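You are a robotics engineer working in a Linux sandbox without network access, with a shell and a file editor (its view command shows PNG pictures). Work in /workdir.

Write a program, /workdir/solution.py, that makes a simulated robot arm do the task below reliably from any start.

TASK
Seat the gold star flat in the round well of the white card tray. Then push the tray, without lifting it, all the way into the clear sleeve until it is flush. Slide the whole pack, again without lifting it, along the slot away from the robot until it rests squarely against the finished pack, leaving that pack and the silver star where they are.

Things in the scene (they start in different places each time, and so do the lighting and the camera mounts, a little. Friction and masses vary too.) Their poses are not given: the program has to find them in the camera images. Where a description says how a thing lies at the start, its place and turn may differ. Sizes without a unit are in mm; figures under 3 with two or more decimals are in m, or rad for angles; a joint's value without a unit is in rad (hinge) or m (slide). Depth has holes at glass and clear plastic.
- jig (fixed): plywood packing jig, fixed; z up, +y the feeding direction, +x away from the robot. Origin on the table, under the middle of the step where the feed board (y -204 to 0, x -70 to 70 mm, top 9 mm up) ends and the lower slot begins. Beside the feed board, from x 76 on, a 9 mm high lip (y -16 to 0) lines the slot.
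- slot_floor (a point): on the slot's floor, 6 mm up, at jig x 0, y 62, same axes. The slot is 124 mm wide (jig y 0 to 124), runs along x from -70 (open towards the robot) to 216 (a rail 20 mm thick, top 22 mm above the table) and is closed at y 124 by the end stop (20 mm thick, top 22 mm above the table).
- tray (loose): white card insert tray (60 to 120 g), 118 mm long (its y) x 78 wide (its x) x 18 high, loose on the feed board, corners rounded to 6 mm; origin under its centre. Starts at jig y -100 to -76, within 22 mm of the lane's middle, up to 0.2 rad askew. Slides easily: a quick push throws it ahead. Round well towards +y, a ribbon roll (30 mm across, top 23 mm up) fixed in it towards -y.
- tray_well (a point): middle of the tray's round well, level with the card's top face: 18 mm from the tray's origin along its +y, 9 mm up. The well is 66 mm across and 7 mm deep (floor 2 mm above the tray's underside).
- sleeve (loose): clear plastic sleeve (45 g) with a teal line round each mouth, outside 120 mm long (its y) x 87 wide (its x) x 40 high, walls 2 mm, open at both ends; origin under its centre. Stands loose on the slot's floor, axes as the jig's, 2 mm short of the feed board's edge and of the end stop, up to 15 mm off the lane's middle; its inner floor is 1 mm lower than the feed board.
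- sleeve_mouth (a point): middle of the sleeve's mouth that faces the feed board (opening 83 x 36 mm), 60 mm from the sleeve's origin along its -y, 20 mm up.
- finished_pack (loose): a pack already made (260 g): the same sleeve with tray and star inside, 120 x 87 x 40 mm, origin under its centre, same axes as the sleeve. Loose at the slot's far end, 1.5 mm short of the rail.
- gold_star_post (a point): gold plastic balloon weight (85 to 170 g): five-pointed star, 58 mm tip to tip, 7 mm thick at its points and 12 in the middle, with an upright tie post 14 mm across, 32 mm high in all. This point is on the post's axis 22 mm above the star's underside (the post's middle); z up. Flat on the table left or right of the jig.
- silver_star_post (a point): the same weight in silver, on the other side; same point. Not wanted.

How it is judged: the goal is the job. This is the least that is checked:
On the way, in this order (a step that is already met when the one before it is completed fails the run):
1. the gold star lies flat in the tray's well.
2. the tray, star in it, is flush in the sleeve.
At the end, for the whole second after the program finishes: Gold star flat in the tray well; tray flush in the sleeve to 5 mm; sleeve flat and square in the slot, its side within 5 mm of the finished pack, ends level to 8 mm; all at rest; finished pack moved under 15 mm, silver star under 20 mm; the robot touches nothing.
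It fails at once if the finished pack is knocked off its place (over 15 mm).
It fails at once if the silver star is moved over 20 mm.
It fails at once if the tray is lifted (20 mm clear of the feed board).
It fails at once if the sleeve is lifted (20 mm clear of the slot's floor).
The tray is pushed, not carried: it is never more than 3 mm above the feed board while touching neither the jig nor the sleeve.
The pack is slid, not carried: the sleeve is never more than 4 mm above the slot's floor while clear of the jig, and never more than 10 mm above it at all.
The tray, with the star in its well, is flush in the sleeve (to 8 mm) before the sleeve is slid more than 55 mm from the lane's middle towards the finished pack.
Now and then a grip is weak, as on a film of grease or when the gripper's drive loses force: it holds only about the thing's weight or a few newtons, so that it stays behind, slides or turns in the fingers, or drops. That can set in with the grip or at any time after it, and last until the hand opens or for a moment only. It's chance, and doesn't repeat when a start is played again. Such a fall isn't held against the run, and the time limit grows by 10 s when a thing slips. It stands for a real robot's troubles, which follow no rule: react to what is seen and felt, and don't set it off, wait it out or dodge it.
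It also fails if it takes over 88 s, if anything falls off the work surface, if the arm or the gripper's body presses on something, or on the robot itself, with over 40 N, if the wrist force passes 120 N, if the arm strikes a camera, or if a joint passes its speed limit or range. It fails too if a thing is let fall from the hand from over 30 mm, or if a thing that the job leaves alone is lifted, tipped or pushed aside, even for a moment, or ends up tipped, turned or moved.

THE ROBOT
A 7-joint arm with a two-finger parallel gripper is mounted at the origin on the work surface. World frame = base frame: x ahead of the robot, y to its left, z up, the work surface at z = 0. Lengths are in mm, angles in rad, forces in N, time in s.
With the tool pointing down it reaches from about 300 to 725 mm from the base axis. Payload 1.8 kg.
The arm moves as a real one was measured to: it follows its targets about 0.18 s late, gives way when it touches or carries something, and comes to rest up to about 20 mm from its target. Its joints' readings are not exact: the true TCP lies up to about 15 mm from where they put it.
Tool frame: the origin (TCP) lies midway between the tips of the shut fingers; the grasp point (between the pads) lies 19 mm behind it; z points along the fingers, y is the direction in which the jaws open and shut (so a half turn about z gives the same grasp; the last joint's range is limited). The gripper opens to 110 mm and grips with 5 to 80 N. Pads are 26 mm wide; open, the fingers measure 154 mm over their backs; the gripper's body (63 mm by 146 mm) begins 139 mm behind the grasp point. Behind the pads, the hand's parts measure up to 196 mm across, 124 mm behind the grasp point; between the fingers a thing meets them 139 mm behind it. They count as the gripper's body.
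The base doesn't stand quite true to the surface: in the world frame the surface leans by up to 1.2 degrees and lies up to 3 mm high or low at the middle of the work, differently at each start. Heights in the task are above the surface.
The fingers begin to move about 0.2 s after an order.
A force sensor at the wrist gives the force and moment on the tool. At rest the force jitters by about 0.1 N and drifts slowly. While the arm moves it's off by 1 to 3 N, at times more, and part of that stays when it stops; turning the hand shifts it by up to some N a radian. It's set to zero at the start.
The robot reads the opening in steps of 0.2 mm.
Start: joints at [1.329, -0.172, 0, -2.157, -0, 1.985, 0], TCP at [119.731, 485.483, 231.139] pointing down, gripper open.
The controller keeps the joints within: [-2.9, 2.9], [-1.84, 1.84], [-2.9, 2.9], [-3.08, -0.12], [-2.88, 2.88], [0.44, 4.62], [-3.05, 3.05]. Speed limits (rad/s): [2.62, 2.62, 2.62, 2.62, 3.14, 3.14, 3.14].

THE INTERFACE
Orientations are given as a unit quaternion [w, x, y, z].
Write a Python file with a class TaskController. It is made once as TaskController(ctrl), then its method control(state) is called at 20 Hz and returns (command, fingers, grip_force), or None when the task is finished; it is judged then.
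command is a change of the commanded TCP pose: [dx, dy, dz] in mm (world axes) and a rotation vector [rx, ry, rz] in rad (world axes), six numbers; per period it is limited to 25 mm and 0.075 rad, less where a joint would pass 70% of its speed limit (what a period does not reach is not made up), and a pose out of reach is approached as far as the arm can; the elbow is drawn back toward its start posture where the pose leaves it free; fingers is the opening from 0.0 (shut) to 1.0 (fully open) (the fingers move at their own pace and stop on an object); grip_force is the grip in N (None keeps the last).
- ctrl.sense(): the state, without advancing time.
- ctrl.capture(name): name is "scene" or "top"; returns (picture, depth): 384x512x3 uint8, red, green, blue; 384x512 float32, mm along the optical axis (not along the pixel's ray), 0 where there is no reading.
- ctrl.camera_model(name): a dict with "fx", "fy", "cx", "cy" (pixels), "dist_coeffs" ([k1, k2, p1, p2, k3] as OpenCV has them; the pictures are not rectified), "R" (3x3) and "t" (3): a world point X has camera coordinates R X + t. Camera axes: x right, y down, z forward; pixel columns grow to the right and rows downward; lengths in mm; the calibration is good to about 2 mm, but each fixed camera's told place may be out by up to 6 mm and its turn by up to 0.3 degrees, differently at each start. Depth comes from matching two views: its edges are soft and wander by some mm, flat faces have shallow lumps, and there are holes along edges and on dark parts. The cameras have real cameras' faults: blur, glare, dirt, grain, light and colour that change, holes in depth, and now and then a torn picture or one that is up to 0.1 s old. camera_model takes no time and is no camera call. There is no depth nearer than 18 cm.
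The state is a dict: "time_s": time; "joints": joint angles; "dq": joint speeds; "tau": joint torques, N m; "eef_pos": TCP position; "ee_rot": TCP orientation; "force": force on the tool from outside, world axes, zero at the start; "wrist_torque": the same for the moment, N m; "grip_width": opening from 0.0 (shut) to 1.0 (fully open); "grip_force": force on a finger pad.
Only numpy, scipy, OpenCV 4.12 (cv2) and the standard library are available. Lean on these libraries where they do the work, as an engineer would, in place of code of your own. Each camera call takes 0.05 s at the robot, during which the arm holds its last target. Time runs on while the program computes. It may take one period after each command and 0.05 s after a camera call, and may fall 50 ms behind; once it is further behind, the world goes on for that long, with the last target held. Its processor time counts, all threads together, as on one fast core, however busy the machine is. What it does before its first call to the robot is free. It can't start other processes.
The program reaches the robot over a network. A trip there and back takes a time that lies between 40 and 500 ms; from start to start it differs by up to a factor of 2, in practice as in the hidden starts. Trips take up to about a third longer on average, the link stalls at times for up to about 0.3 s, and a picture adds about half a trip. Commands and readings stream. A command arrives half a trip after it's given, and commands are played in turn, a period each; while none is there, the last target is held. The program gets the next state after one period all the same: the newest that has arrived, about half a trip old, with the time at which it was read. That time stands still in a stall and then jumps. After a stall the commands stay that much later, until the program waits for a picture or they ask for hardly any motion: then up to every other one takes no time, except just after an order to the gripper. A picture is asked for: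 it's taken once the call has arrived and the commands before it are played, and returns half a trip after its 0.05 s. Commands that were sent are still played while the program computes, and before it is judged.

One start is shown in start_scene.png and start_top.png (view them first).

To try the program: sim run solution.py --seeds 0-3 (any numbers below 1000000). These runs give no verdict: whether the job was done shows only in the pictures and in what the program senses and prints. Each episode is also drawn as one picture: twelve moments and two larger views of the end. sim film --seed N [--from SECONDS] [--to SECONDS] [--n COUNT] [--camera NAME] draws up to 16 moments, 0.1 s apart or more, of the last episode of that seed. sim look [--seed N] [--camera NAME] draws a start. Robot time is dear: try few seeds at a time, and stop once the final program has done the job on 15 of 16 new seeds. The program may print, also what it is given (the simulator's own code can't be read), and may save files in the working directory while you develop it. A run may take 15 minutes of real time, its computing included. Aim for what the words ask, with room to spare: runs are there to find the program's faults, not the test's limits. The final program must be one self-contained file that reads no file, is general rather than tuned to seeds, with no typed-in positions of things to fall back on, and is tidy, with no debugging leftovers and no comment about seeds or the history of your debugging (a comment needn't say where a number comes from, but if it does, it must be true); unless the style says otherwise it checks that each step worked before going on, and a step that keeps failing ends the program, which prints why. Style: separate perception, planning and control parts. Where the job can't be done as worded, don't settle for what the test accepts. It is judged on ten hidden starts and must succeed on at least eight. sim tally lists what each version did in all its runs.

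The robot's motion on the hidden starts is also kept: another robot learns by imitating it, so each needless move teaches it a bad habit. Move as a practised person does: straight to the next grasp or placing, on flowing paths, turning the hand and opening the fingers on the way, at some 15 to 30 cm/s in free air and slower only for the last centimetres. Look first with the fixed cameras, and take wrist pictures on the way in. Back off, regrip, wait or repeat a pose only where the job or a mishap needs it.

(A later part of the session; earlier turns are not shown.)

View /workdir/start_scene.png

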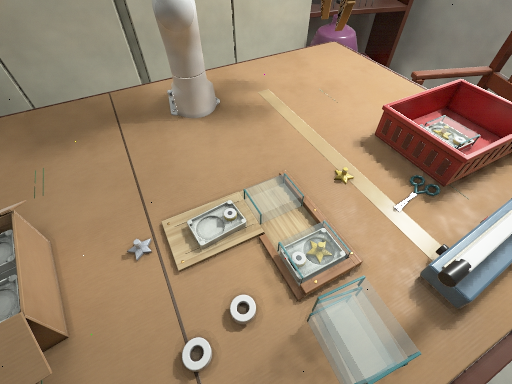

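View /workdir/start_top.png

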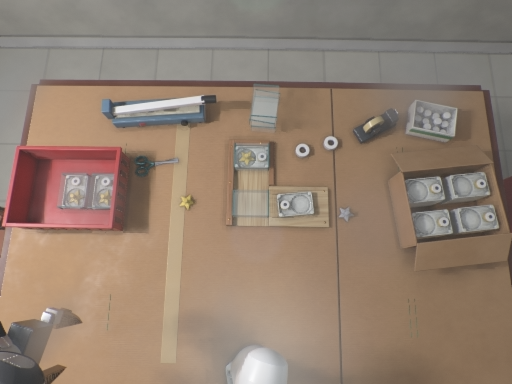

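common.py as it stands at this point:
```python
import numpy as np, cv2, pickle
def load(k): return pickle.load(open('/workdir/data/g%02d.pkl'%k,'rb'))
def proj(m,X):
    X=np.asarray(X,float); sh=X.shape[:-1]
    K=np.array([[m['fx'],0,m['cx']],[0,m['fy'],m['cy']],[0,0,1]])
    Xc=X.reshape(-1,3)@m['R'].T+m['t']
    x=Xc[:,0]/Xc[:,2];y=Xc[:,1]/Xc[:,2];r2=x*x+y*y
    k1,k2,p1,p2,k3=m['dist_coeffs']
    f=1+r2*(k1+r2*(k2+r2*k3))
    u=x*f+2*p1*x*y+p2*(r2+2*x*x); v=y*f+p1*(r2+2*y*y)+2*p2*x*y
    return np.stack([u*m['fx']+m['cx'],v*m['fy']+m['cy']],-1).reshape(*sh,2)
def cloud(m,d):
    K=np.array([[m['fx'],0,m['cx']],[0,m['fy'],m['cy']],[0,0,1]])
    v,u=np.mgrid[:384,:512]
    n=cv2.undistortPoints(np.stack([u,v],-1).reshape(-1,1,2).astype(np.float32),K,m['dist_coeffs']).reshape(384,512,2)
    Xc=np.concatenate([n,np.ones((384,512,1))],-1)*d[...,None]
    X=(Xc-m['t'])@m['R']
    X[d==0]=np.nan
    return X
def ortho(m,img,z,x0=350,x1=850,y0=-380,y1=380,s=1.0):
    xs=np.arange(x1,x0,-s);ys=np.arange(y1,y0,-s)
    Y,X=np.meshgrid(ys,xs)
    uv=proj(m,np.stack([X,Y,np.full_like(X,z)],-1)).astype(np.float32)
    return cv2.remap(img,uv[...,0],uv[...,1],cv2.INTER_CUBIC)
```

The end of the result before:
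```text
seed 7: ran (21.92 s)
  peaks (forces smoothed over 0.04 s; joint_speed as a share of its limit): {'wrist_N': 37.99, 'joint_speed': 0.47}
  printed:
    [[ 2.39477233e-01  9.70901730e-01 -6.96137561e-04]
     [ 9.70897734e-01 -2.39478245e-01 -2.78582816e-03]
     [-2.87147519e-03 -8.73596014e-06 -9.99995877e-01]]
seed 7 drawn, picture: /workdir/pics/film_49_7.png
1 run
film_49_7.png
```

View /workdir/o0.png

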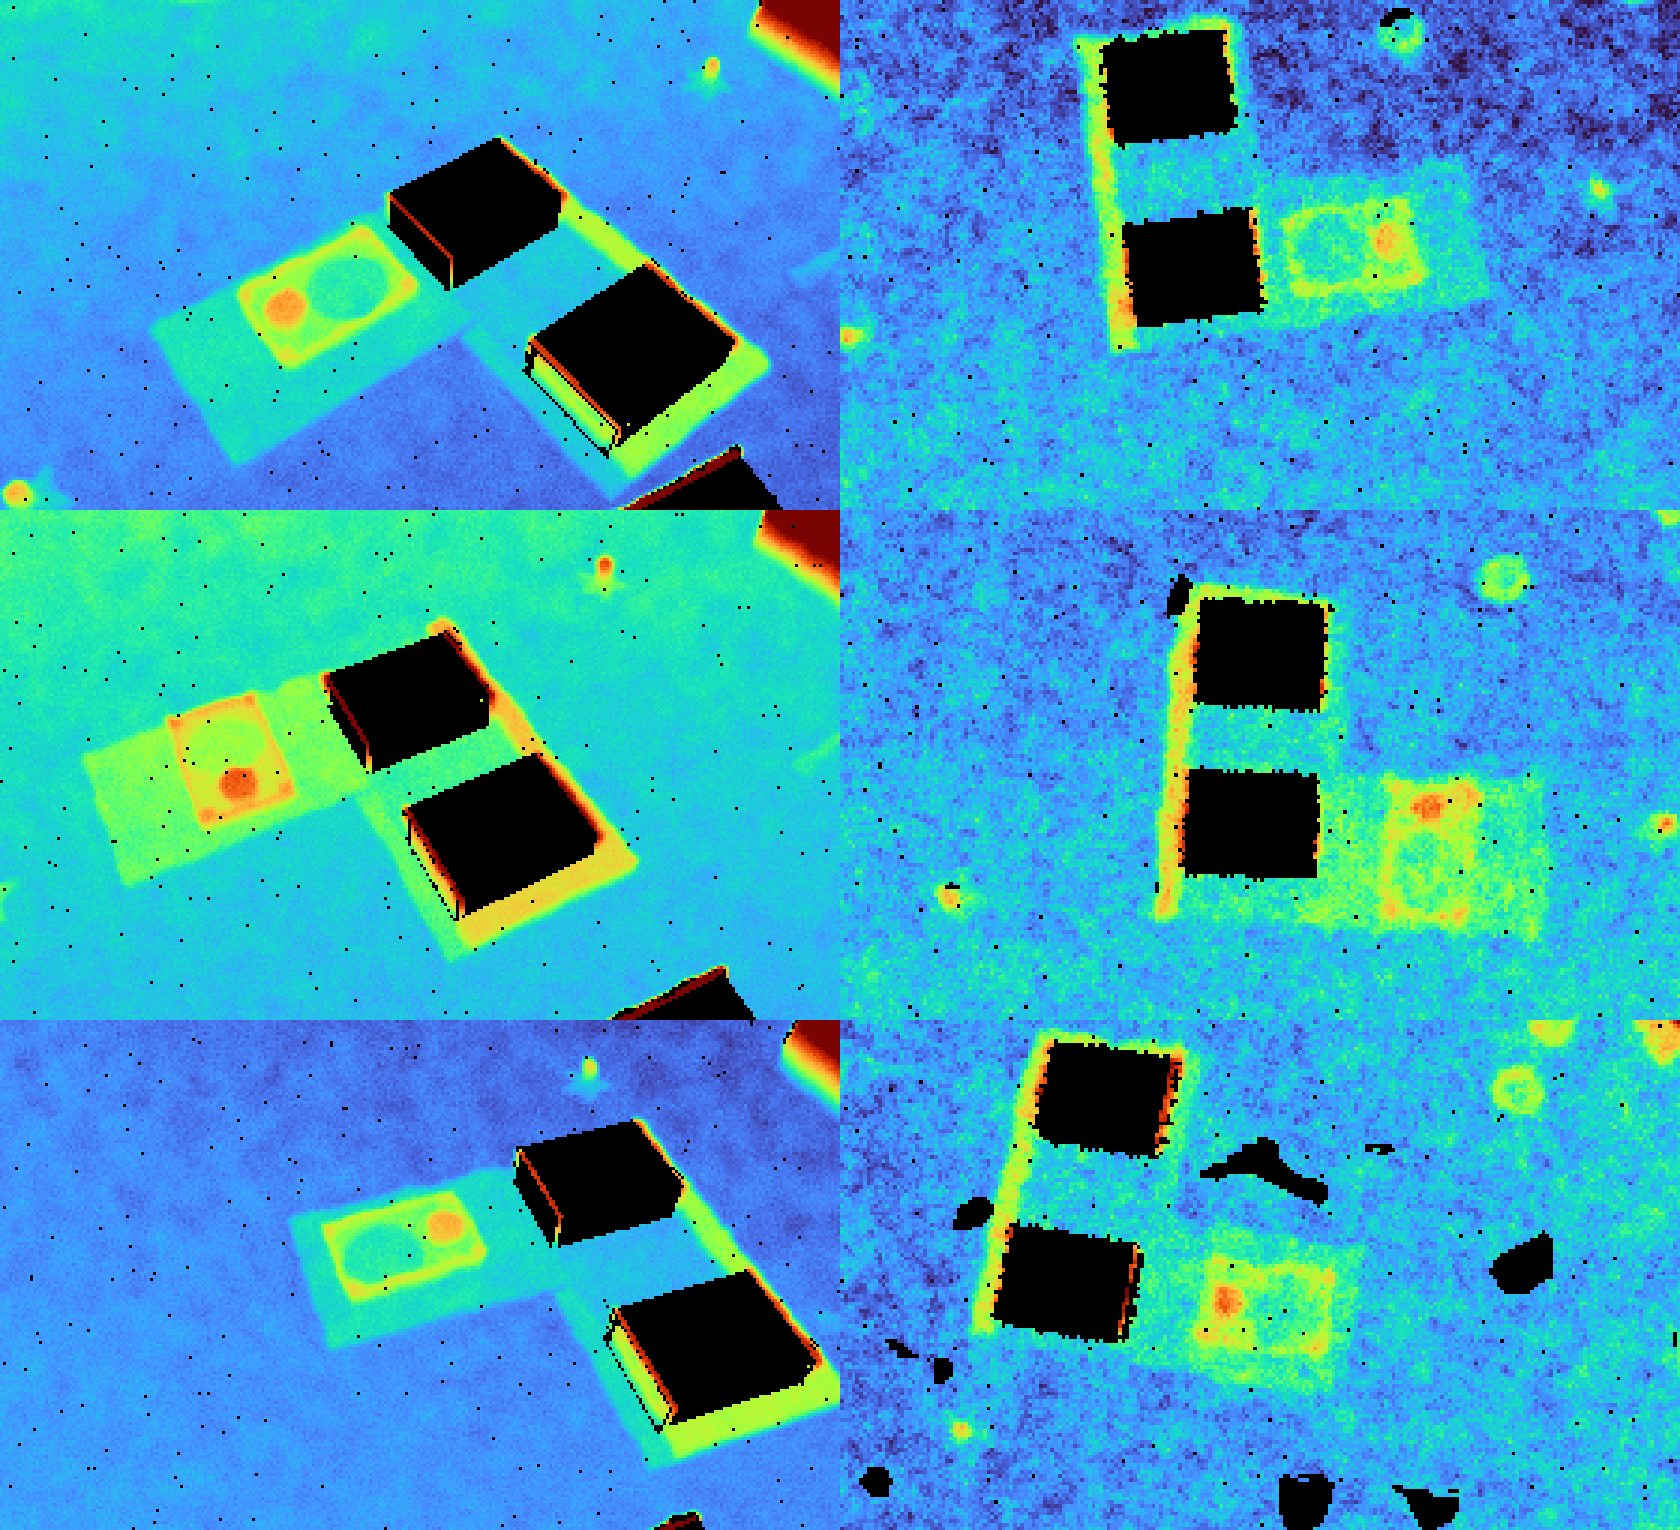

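```bash
cd /workdir; cat > v4.py <<'E'
from common import *
from scipy.spatial.transform import Rotation as Ro
np.set_printoptions(precision=1,suppress=True,linewidth=200)
log,pics,M=pickle.load(open('data/probe.pkl','rb'))
for st,p,q in log[::4]:
    e=st['ee_rot'];print('%.2f'%st['time_s'],p,st['eef_pos']-p,(Ro.from_quat([*e[1:],e[0]])*Ro.from_quat(q).inv()).as_rotvec()*1000,st['force'],'%.2f'%st['grip_width'])
a=[];b=[]
for P in pics:
    m=M['scene'];im,dp=P['scene'];X=cloud(m,dp);c=proj(m,P['st']['eef_pos']);ci=c.astype(int)
    im=im[...,::-1].copy();z=X[...,2];col=cv2.applyColorMap(np.clip((np.nan_to_num(z)+15)*1.2,0,255).astype(np.uint8),cv2.COLORMAP_TURBO);col[np.isnan(z)]=0
    t=[]
    for I in (im,col):
        I=cv2.copyMakeBorder(I,100,100,100,100,0)[ci[1]+100-95:ci[1]+100+25,ci[0]+100-60:ci[0]+160];I=cv2.resize(I,None,fx=4,fy=4,interpolation=cv2.INTER_NEAREST)
        cv2.circle(I,tuple(((c-ci+[60.5,95.5])*4).astype(int)),3,(0,0,255),-1);t.append(I)
    a.append(np.hstack(t))
cv2.imwrite('o0.png',np.vstack([np.hstack(a[i:i+2]) for i in (0,2,4)]))
E
python3 v4.py
```

View /workdir/o0.png

View /workdir/pics/film_49_7.png

```text
0.00 [119.6 485.  229.6] [0. 0. 0.] [0. 0. 0.] [0. 0. 0.] 1.00
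0.17 [121.3 484.2 228.9] [-1.6  0.9  0.7] [ 0.  -0.  -1.1] [-0.  -0.1  0. ] 1.00
0.38 [131.1 479.1 224.5] [-11.2   5.7   5. ] [-0.3  0.1 -8.1] [-0.1  0.2 -0.1] 0.62
0.57 [153.2 467.8 214.7] [-29.3  13.8  12.2] [ -5.    3.  -28.9] [-0.6  0.   0.5] 0.50
0.77 [188.3 449.8 199.2] [-47.3  23.9  19.2] [ -7.4   8.  -44. ] [-0.6 -0.2  0.1] 0.50
0.97 [234.  426.3 178.9] [-60.   32.3  24.9] [ -6.4  12.  -56. ] [-0.6 -0.1  0.1] 0.50
1.17 [286.3 399.4 155.8] [-67.9  35.7  30.2] [ -2.6  12.3 -63.9] [ 0.3  0.4 -0.4] 0.50
1.37 [340.  371.9 132. ] [-70.9  35.7  32.8] [  2.9  12.9 -67.2] [-0.7 -0.9 -0.6] 0.50
1.57 [389.6 346.4 110. ] [-66.5  31.5  30.9] [  3.4   8.1 -63.4] [ 0.7 -2.1  0.6] 0.50
1.77 [430.4 325.5  92. ] [-58.1  19.9  23.5] [ -4.1  -1.3 -52.1] [ 0.9 -2.6  0.5] 0.50
1.97 [459.1 310.7  79.2] [-46.5  10.6  16.8] [ -6.1  -0.3 -41.5] [ 1.7  0.4 -1.4] 0.50
2.17 [474.8 302.6  72.3] [-30.5   2.8   9.6] [ -8.6   0.6 -30.4] [ 0.5 -0.4 -1.4] 0.50
2.37 [479.8 300.1  70.1] [-15.1  -5.3   2.5] [-13.8   0.8 -21.3] [ 0.5  0.  -0.4] 0.50
2.58 [480. 300.  70.] [-6.9 -8.3 -1.3] [-16.4   1.3 -15.8] [-0.3 -0.2  0. ] 0.50
2.77 [480. 300.  70.] [-6.6 -6.1 -1.4] [-13.3   2.2 -13.6] [ 0.3 -0.  -0. ] 0.50
2.97 [480. 300.  70.] [-7.2 -4.5 -1.5] [-10.2   3.9 -12.3] [-0.1 -0.2  0.1] 0.50
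3.17 [480. 300.  70.] [-7.4 -4.  -1.7] [ -7.7   5.9 -12.8] [ 0.2 -0.2 -0.1] 0.50
3.37 [480. 300.  70.] [-7.7 -3.4 -1.9] [ -5.2   7.7 -13.1] [-0.  -0.1  0.1] 0.50
3.57 [480. 300.  70.] [-8.  -2.7 -2.1] [ -2.9   9.4 -13.1] [-0.2  0.3  0.1] 0.50
4.07 [480. 300.  70.] [-8.5 -1.7 -2.3] [  1.1  12.3 -13.7] [-0.2  0.1 -0.2] 0.50
4.27 [480.  300.   68.6] [-8.6 -1.4 -0.9] [  1.4  12.6 -48.6] [-0.1 -0.  -0.1] 0.50
4.47 [480.  300.   63.5] [-9.2 -0.5  4. ] [   2.4   14.1 -155.8] [ 0.3  0.1 -0.3] 0.50
4.67 [480.  300.   54.9] [-8.7  0.  10.7] [   3.2   14.2 -265.8] [-0.5 -0.3  0. ] 0.50
4.88 [480.  300.   45.1] [-7.6  0.  13.1] [   2.5   15.  -318.2] [-0.8 -0.2 -0.3] 0.50
5.08 [480.  300.   36.5] [-6.7 -0.  11.5] [   0.7   16.2 -300.5] [-0.2  1.1  0.6] 0.50
5.27 [480.  300.   31.4] [-6.2 -0.   7.3] [  -0.5   17.4 -217.6] [0.4 0.2 0.5] 0.50
5.47 [480. 300.  30.] [-6.1 -0.   2.1] [  -1.1   18.3 -101.1] [ 0.2  0.4 -0.2] 0.50
5.67 [480. 300.  30.] [-6.2  0.1 -0.3] [ -1.6  18.5 -38.2] [-0.1 -0.2 -0.3] 0.50
5.87 [480. 300.  30.] [-6.3  0.5 -0.3] [ -1.8  18.1 -25.6] [-0.1  0.2  0.2] 0.50
6.07 [480. 300.  30.] [-6.4  0.6 -0.3] [ -1.9  17.9 -23.6] [-0.3  0.1  0.2] 0.50
6.28 [480. 300.  30.] [-6.3  0.5 -0.3] [ -2.   17.9 -23.3] [-0.2  0.3  0.2] 0.50
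6.47 [480. 300.  30.] [-6.3  0.5 -0.3] [ -2.   17.9 -23.3] [-0.3  0.   0.3] 0.50
6.67 [480. 300.  30.] [-6.3  0.5 -0.3] [ -2.   17.9 -23.2] [-0.2  0.2  0.2] 0.50
7.17 [480.  299.8  30. ] [-6.3  0.8 -0.3] [ -1.9  17.9 -22.6] [-0.3  0.2  0.1] 0.50
7.37 [480.3 294.3  30.6] [-6.6  6.2 -0.9] [-1.8 17.9 -9. ] [-0.3  0.5  0.1] 0.46
7.57 [481.2 276.8  32.3] [-6.  21.3 -2.7] [-1.4 18.  29.7] [-0.4  0.5  0.5] 0.02
7.77 [482.8 244.9  35.5] [-3.4 41.6 -7.8] [-2.1 20.  88.2] [ 0.2  0.9 -0. ] 0.00
7.97 [485.  199.6  40. ] [ -0.1  57.6 -13.6] [ -6.3  21.4 149.9] [-0.1  0.5  0.9] 0.00
8.17 [487.8 144.6  45.5] [  2.   67.4 -14.7] [ -9.9  21.5 188.8] [-1.3  1.  -1.3] 0.00
8.38 [490.7  85.   51.5] [  2.4  68.8 -13.5] [-10.4  21.9 201.6] [-0.4  0.2 -2.2] 0.00
8.57 [493.7  27.   57.3] [  1.8  68.7 -12.7] [ -7.2  20.3 206. ] [ 0.  1. -0.] 0.00
8.77 [496.2 -23.8  62.4] [ 2.6 98.6 -2.1] [ 35.   -1.1 193. ] [-4.9 20.5 10.2] 0.00
8.97 [498.1 -62.7  66.3] [  6.1 114.8  14.7] [ 60.8 -24.  165.4] [-7.8 32.6 32. ] 0.00
9.17 [499.4 -87.3  68.7] [10.2 98.5 38.8] [ 79.  -48.3 115.1] [3.6 5.6 7.7] 0.00
9.37 [499.9 -98.2  69.8] [-1.5 26.  18.7] [ 30.3 -18.1  39.6] [-0.1 -3.1  0.7] 0.00
9.57 [ 500. -100.   70.] [-10.3   3.5  -3.5] [17.9 10.1  4.6] [ 0.   0.1 -0.8] 0.00
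9.77 [ 500. -100.   70.] [-8.8  5.6 -4.2] [17.1 10.3  9.7] [ 0.   0.3 -0.1] 0.00
9.97 [ 500. -100.   70.] [-7.2  6.2 -3.3] [17.5  7.8 11. ] [0.  0.1 0.2] 0.00
10.17 [ 500. -100.   70.] [-7.2  5.9 -3.3] [18.4  7.8  9.9] [ 0.1 -0.   0. ] 0.00
10.38 [ 500. -100.   70.] [-7.2  6.1 -3.4] [19.2  7.7  9.9] [-0.3  0.1  0. ] 0.00
10.57 [ 500. -100.   70.] [-7.1  6.3 -3.4] [19.9  7.6 10. ] [-0.   0.3  0.1] 0.00
10.77 [ 500. -100.   70.] [-7.1  6.4 -3.5] [20.6  7.5  9.9] [0.1 0.1 0.1] 0.00
11.28 [ 500. -100.   70.] [-7.1  6.5 -3.5] [20.8  7.7 -0.5] [-0.1  0.2  0.2] 0.00
11.37 [ 500. -100.   70.] [-7.1  6.5 -3.5] [  20.3    8.8 -101.7] [-0.2  0.1 -0.1] 0.00
11.67 [ 500. -100.   70.] [-6.9  7.2 -3.5] [  14.    11.2 -318.3] [-0.   0.1 -0.5] 0.20
11.87 [ 500. -100.   70.] [-6.9  7.4 -3.5] [  11.4   13.2 -595. ] [-0.8  0.6 -0.2] 0.20
12.07 [ 500. -100.   70.] [-6.6  7.8 -3.4] [  11.3   13.9 -736.5] [-0.4  0.8  0.6] 0.20
12.27 [ 500. -100.   70.] [-6.1  7.7 -3.1] [  12.5   13.  -696.8] [-0.5  1.   1.6] 0.20
12.47 [ 500. -100.   70.] [-5.6  7.4 -2.8] [  14.1   10.7 -505.3] [-1.7  0.7  2.3] 0.20
12.67 [ 500. -100.   70.] [-5.3  6.8 -2.5] [  13.6    8.4 -259.3] [-1.3  1.2  1.9] 0.20
12.87 [ 500. -100.   70.] [-5.2  6.2 -2.4] [  12.     7.3 -106.1] [-1.5  0.9  1.9] 0.20
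13.07 [ 500. -100.   70.] [-5.2  6.  -2.4] [ 10.4   7.3 -57.4] [-0.9  0.2  1.9] 0.20
13.27 [ 500. -100.   70.] [-5.2  6.  -2.4] [  9.5   7.4 -49. ] [-0.7  0.1  1.5] 0.20
13.47 [ 500. -100.   70.] [-5.2  6.  -2.4] [  9.3   7.5 -47.6] [-0.8  0.2  1.5] 0.20
13.67 [ 500. -100.   70.] [-5.2  6.  -2.4] [  9.3   7.5 -47.5] [-0.8  0.2  1.6] 0.20
13.87 [ 500. -100.   70.] [-5.2  6.  -2.4] [  9.3   7.5 -47.4] [-0.8  0.2  1.6] 0.20
14.39 [ 500.  -103.8   70. ] [-5.2  9.9 -2.4] [  9.3   7.4 -37.8] [-1.   0.2  1.7] 0.20
14.58 [ 500.  -124.4   70. ] [-5.3 29.3 -2.3] [ 9.5  7.  11.3] [0.1 1.2 0.5] 0.20
14.78 [ 500.  -163.5   70. ] [-6.9 56.  -2. ] [ 9.5  5.4 84.4] [-0.8  2.1 -0.8] 0.20
14.98 [ 500.  -212.5   70. ] [-7.6 69.5 -1.2] [  5.9  -0.2 140.1] [-1.   0.2  0.5] 0.20
15.19 [ 500. -258.   70.] [-8.1 62.1 -0.9] [ -2.6  -4.2 143.7] [ 0.3  1.9 -0.5] 0.20
15.38 [ 500.  -288.4   70. ] [-9.8 45.9 -1.7] [ -6.1  -1.  110.3] [0.2 0.4 0.6] 0.20
15.59 [ 500.  -299.5   70. ] [-9.7 22.4 -2.2] [-5.3  1.5 51.8] [-1.6  0.3 -0.2] 0.20
15.78 [ 500. -300.   70.] [-9.  13.8 -2.6] [6.9 6.6 9.2] [-0.3  3.7  0.9] 0.20
15.98 [ 500. -300.   70.] [-8.5 13.5 -2.7] [ 9.  10.  -2.2] [-1.1  3.8  1. ] 0.20
16.19 [ 500. -300.   70.] [-8.4 13.5 -2.7] [10.3  9.1 -5.1] [-1.1  4.   0.9] 0.20
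16.38 [ 500. -300.   70.] [-8.4 13.4 -2.6] [11.9  8.3 -6.6] [-1.1  3.7  1.3] 0.20
16.58 [ 500. -300.   70.] [-8.3 13.4 -2.7] [13.6  7.5 -7.6] [-1.4  3.3  1. ] 0.20
16.78 [ 500. -300.   70.] [-8.3 13.4 -2.7] [15.   6.7 -8.5] [-1.2  3.1  1.1] 0.20
17.30 [ 500. -300.   70.] [-8.2 13.4 -2.8] [17.7  5.2 -9.7] [-1.1  2.8  0.7] 0.20
17.51 [ 497.8 -300.    69.1] [-6.  13.4 -1.9] [18.   4.7 23.4] [-1.1  2.7  0.5] 0.20
17.70 [ 489.6 -300.    65.9] [ 1.8 12.1  1.5] [ 18.3   3.2 129.1] [ 0.3  0.1 -0. ] 0.04
17.90 [ 474.7 -300.    59.9] [13.7  7.7  7. ] [ 19.    2.6 260.7] [ 0.4  0.2 -0.1] 0.00
18.11 [ 455.2 -300.    52.1] [24.8  4.4  8.3] [ 20.2   6.6 362.9] [ 0.3  0.6 -0.2] 0.00
18.30 [ 434.7 -300.    43.9] [29.4  0.6  4.2] [ 19.8  11.6 424.5] [ 0.1 -0.9 -0.3] 0.00
18.50 [ 417.1 -300.    36.8] [28.6 -1.9  4.2] [ 15.1   9.7 413.4] [1.9 4.  6.4] 0.00
18.70 [ 405.4 -300.    32.1] [24.6  6.5  9. ] [ 17.9   7.4 327.2] [1.  6.4 6.4] 0.00
18.90 [ 400.5 -300.    30.2] [18.3 10.6 10.9] [ 15.7   1.  197.8] [0.9 6.4 9.1] 0.00
19.10 [ 400. -300.   30.] [13.2 11.3 10.7] [12.9 -4.1 94.7] [2.3 4.5 8.7] 0.00
19.31 [ 400. -300.   30.] [10.8  8.6 10.4] [11.3 -6.2 58. ] [0.8 3.8 8.5] 0.00
19.50 [ 400. -300.   30.] [ 9.3  6.3 10.3] [11.1 -6.5 49.9] [0.6 3.7 8.1] 0.00
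19.71 [ 400. -300.   30.] [ 9.1  6.  10.3] [11.7 -7.  47.7] [0.6 3.6 8.4] 0.00
19.90 [ 400. -300.   30.] [ 9.1  6.  10.2] [12.4 -7.6 46.7] [0.5 3.7 8.9] 0.00
20.10 [ 400. -300.   30.] [ 9.1  6.  10.2] [13.2 -8.3 46. ] [0.5 3.6 8.5] 0.00
20.30 [ 400. -300.   30.] [ 9.1  6.  10.2] [13.9 -8.8 45.3] [0.4 3.7 9.1] 0.00
```

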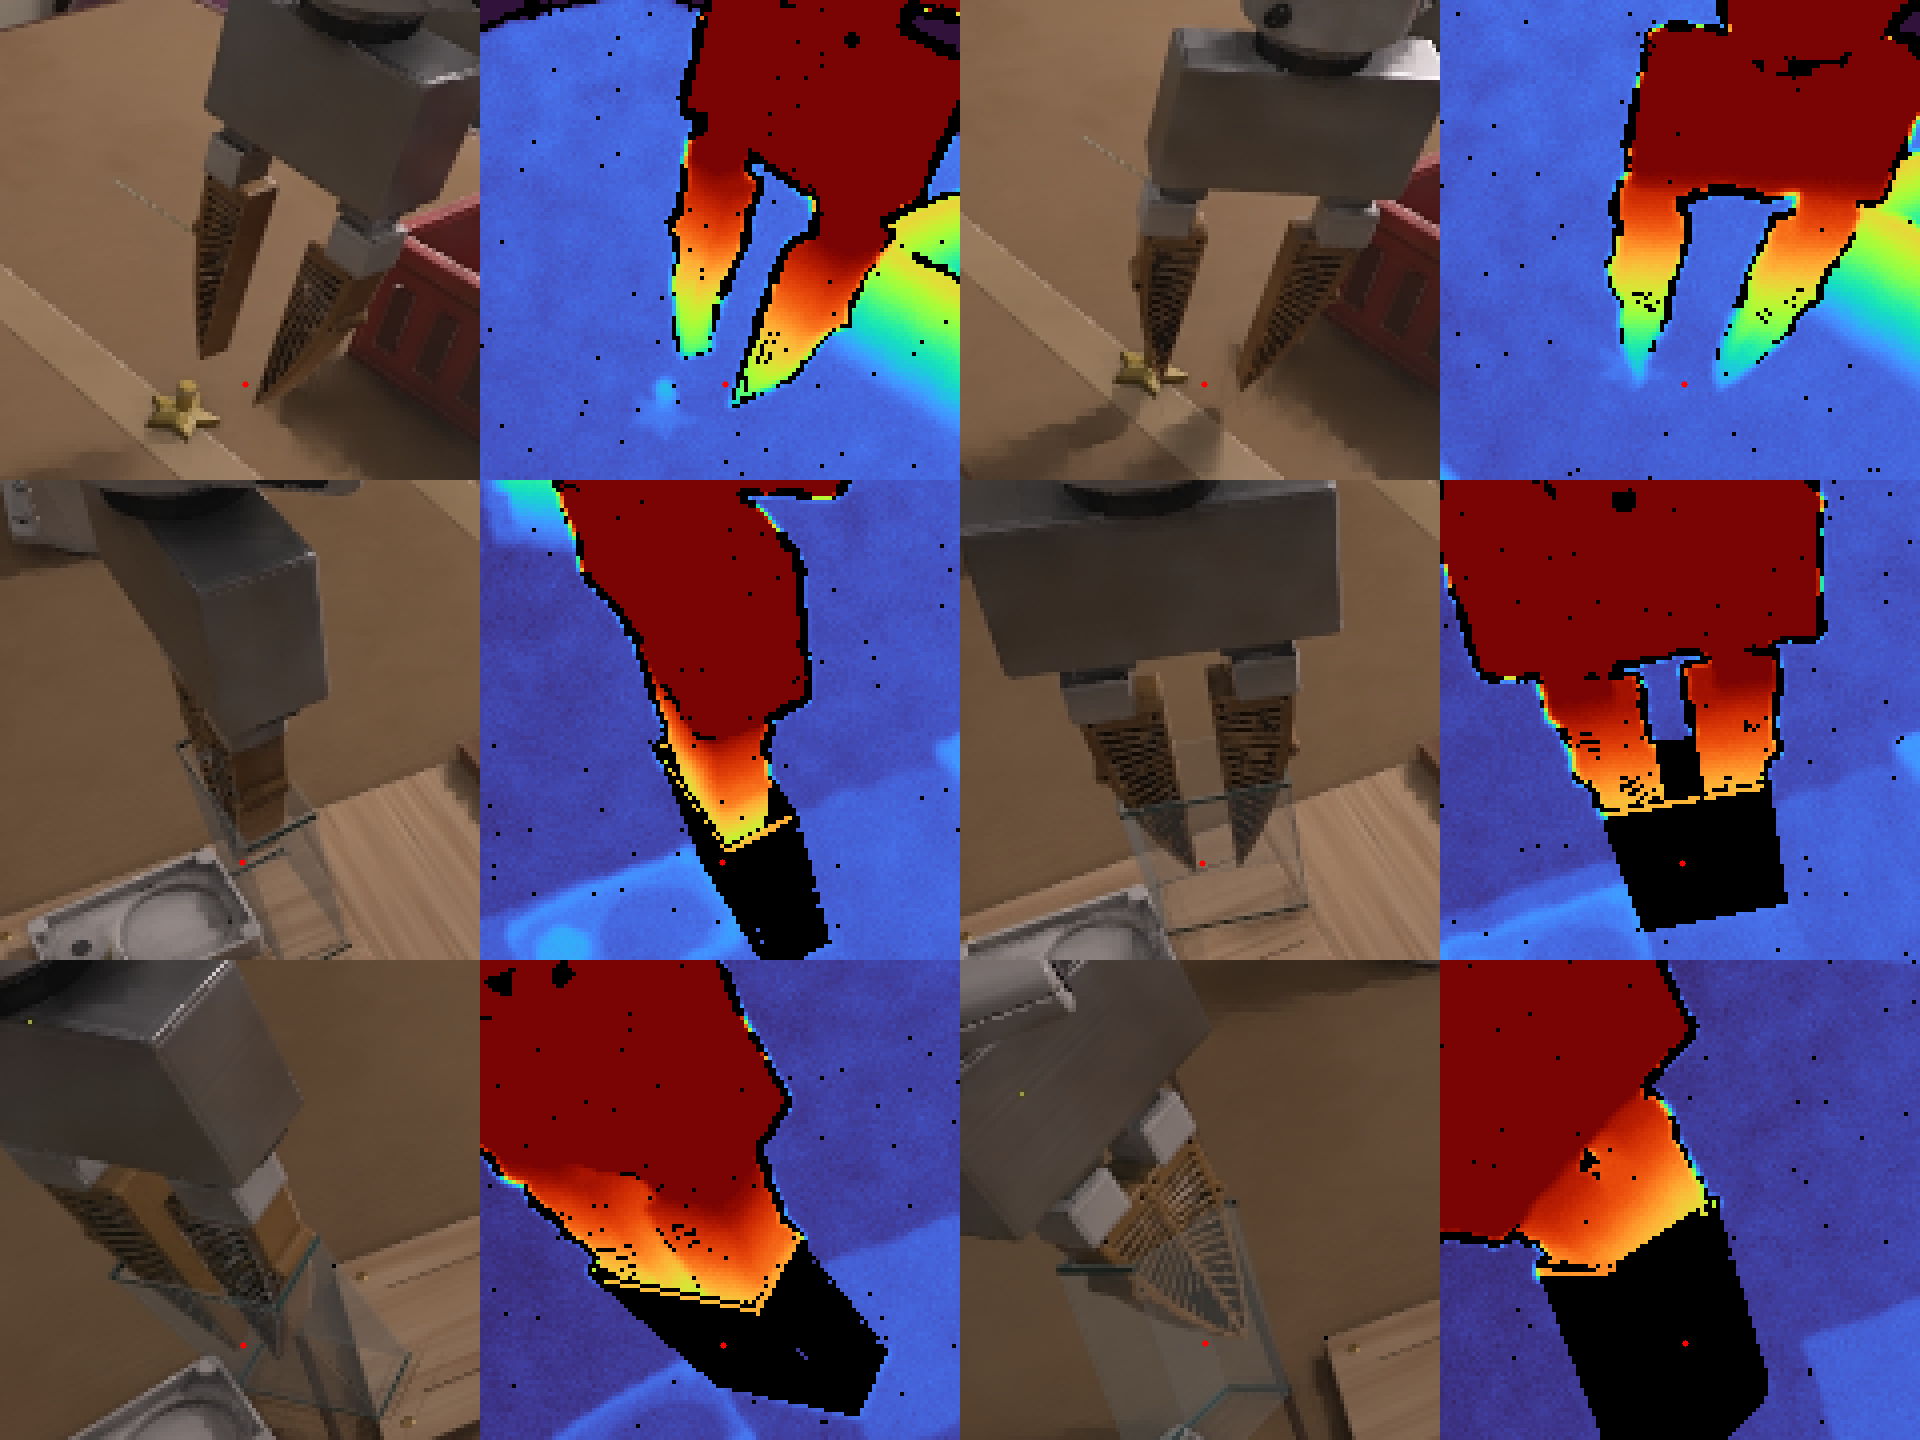

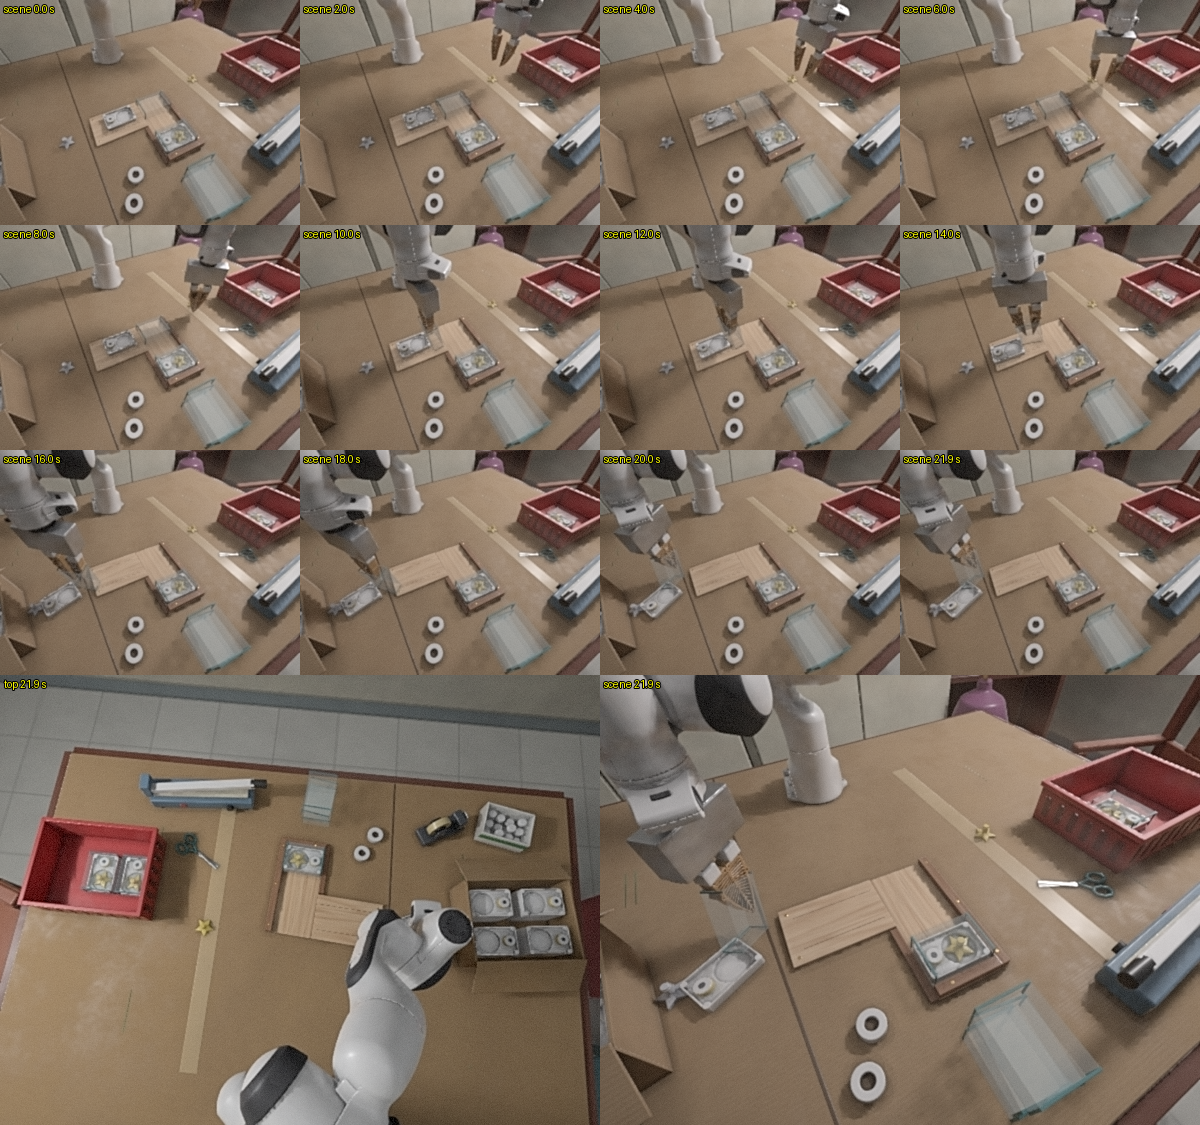

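```bash
cd /workdir; cat > v5.py <<'E'
from common import *
ims=[]
for k in range(40):
    d=load(k)
    im=d['scene'][0][0][130:320,70:420].copy()
    cv2.putText(im,str(k),(5,20),0,0.7,(0,0,255),2);ims.append(im)
cv2.imwrite('o0.png',np.vstack([np.hstack(ims[i:i+5]) for i in range(0,40,5)])[...,::-1])
rows=[]
for k in (1,2,3):
    d=load(k);m=d['scene_m'];r=[]
    c=proj(m,[520,-100,0] if k==1 else [450,-140,0]).astype(int);sl=np.s_[c[1]-45:c[1]+35,c[0]-40:c[0]+56]
    zs=[cloud(m,d['scene'][i][1])[...,2][sl] for i in (0,1)]
    r.append(d['scene'][0][0][sl][...,::-1])
    for z in (zs[0]*6+60,zs[1]*6+60,(zs[0]-zs[1])*25+128):
        col=cv2.applyColorMap(np.clip(np.nan_to_num(z),0,255).astype(np.uint8),cv2.COLORMAP_TURBO);col[np.isnan(z)]=0;r.append(col)
    rows.append(cv2.resize(np.hstack(r),None,fx=5,fy=5,interpolation=cv2.INTER_NEAREST))
cv2.imwrite('o1.png',np.vstack(rows))
E
python3 v5.py
```

View /workdir/o0.png

View /workdir/o1.png

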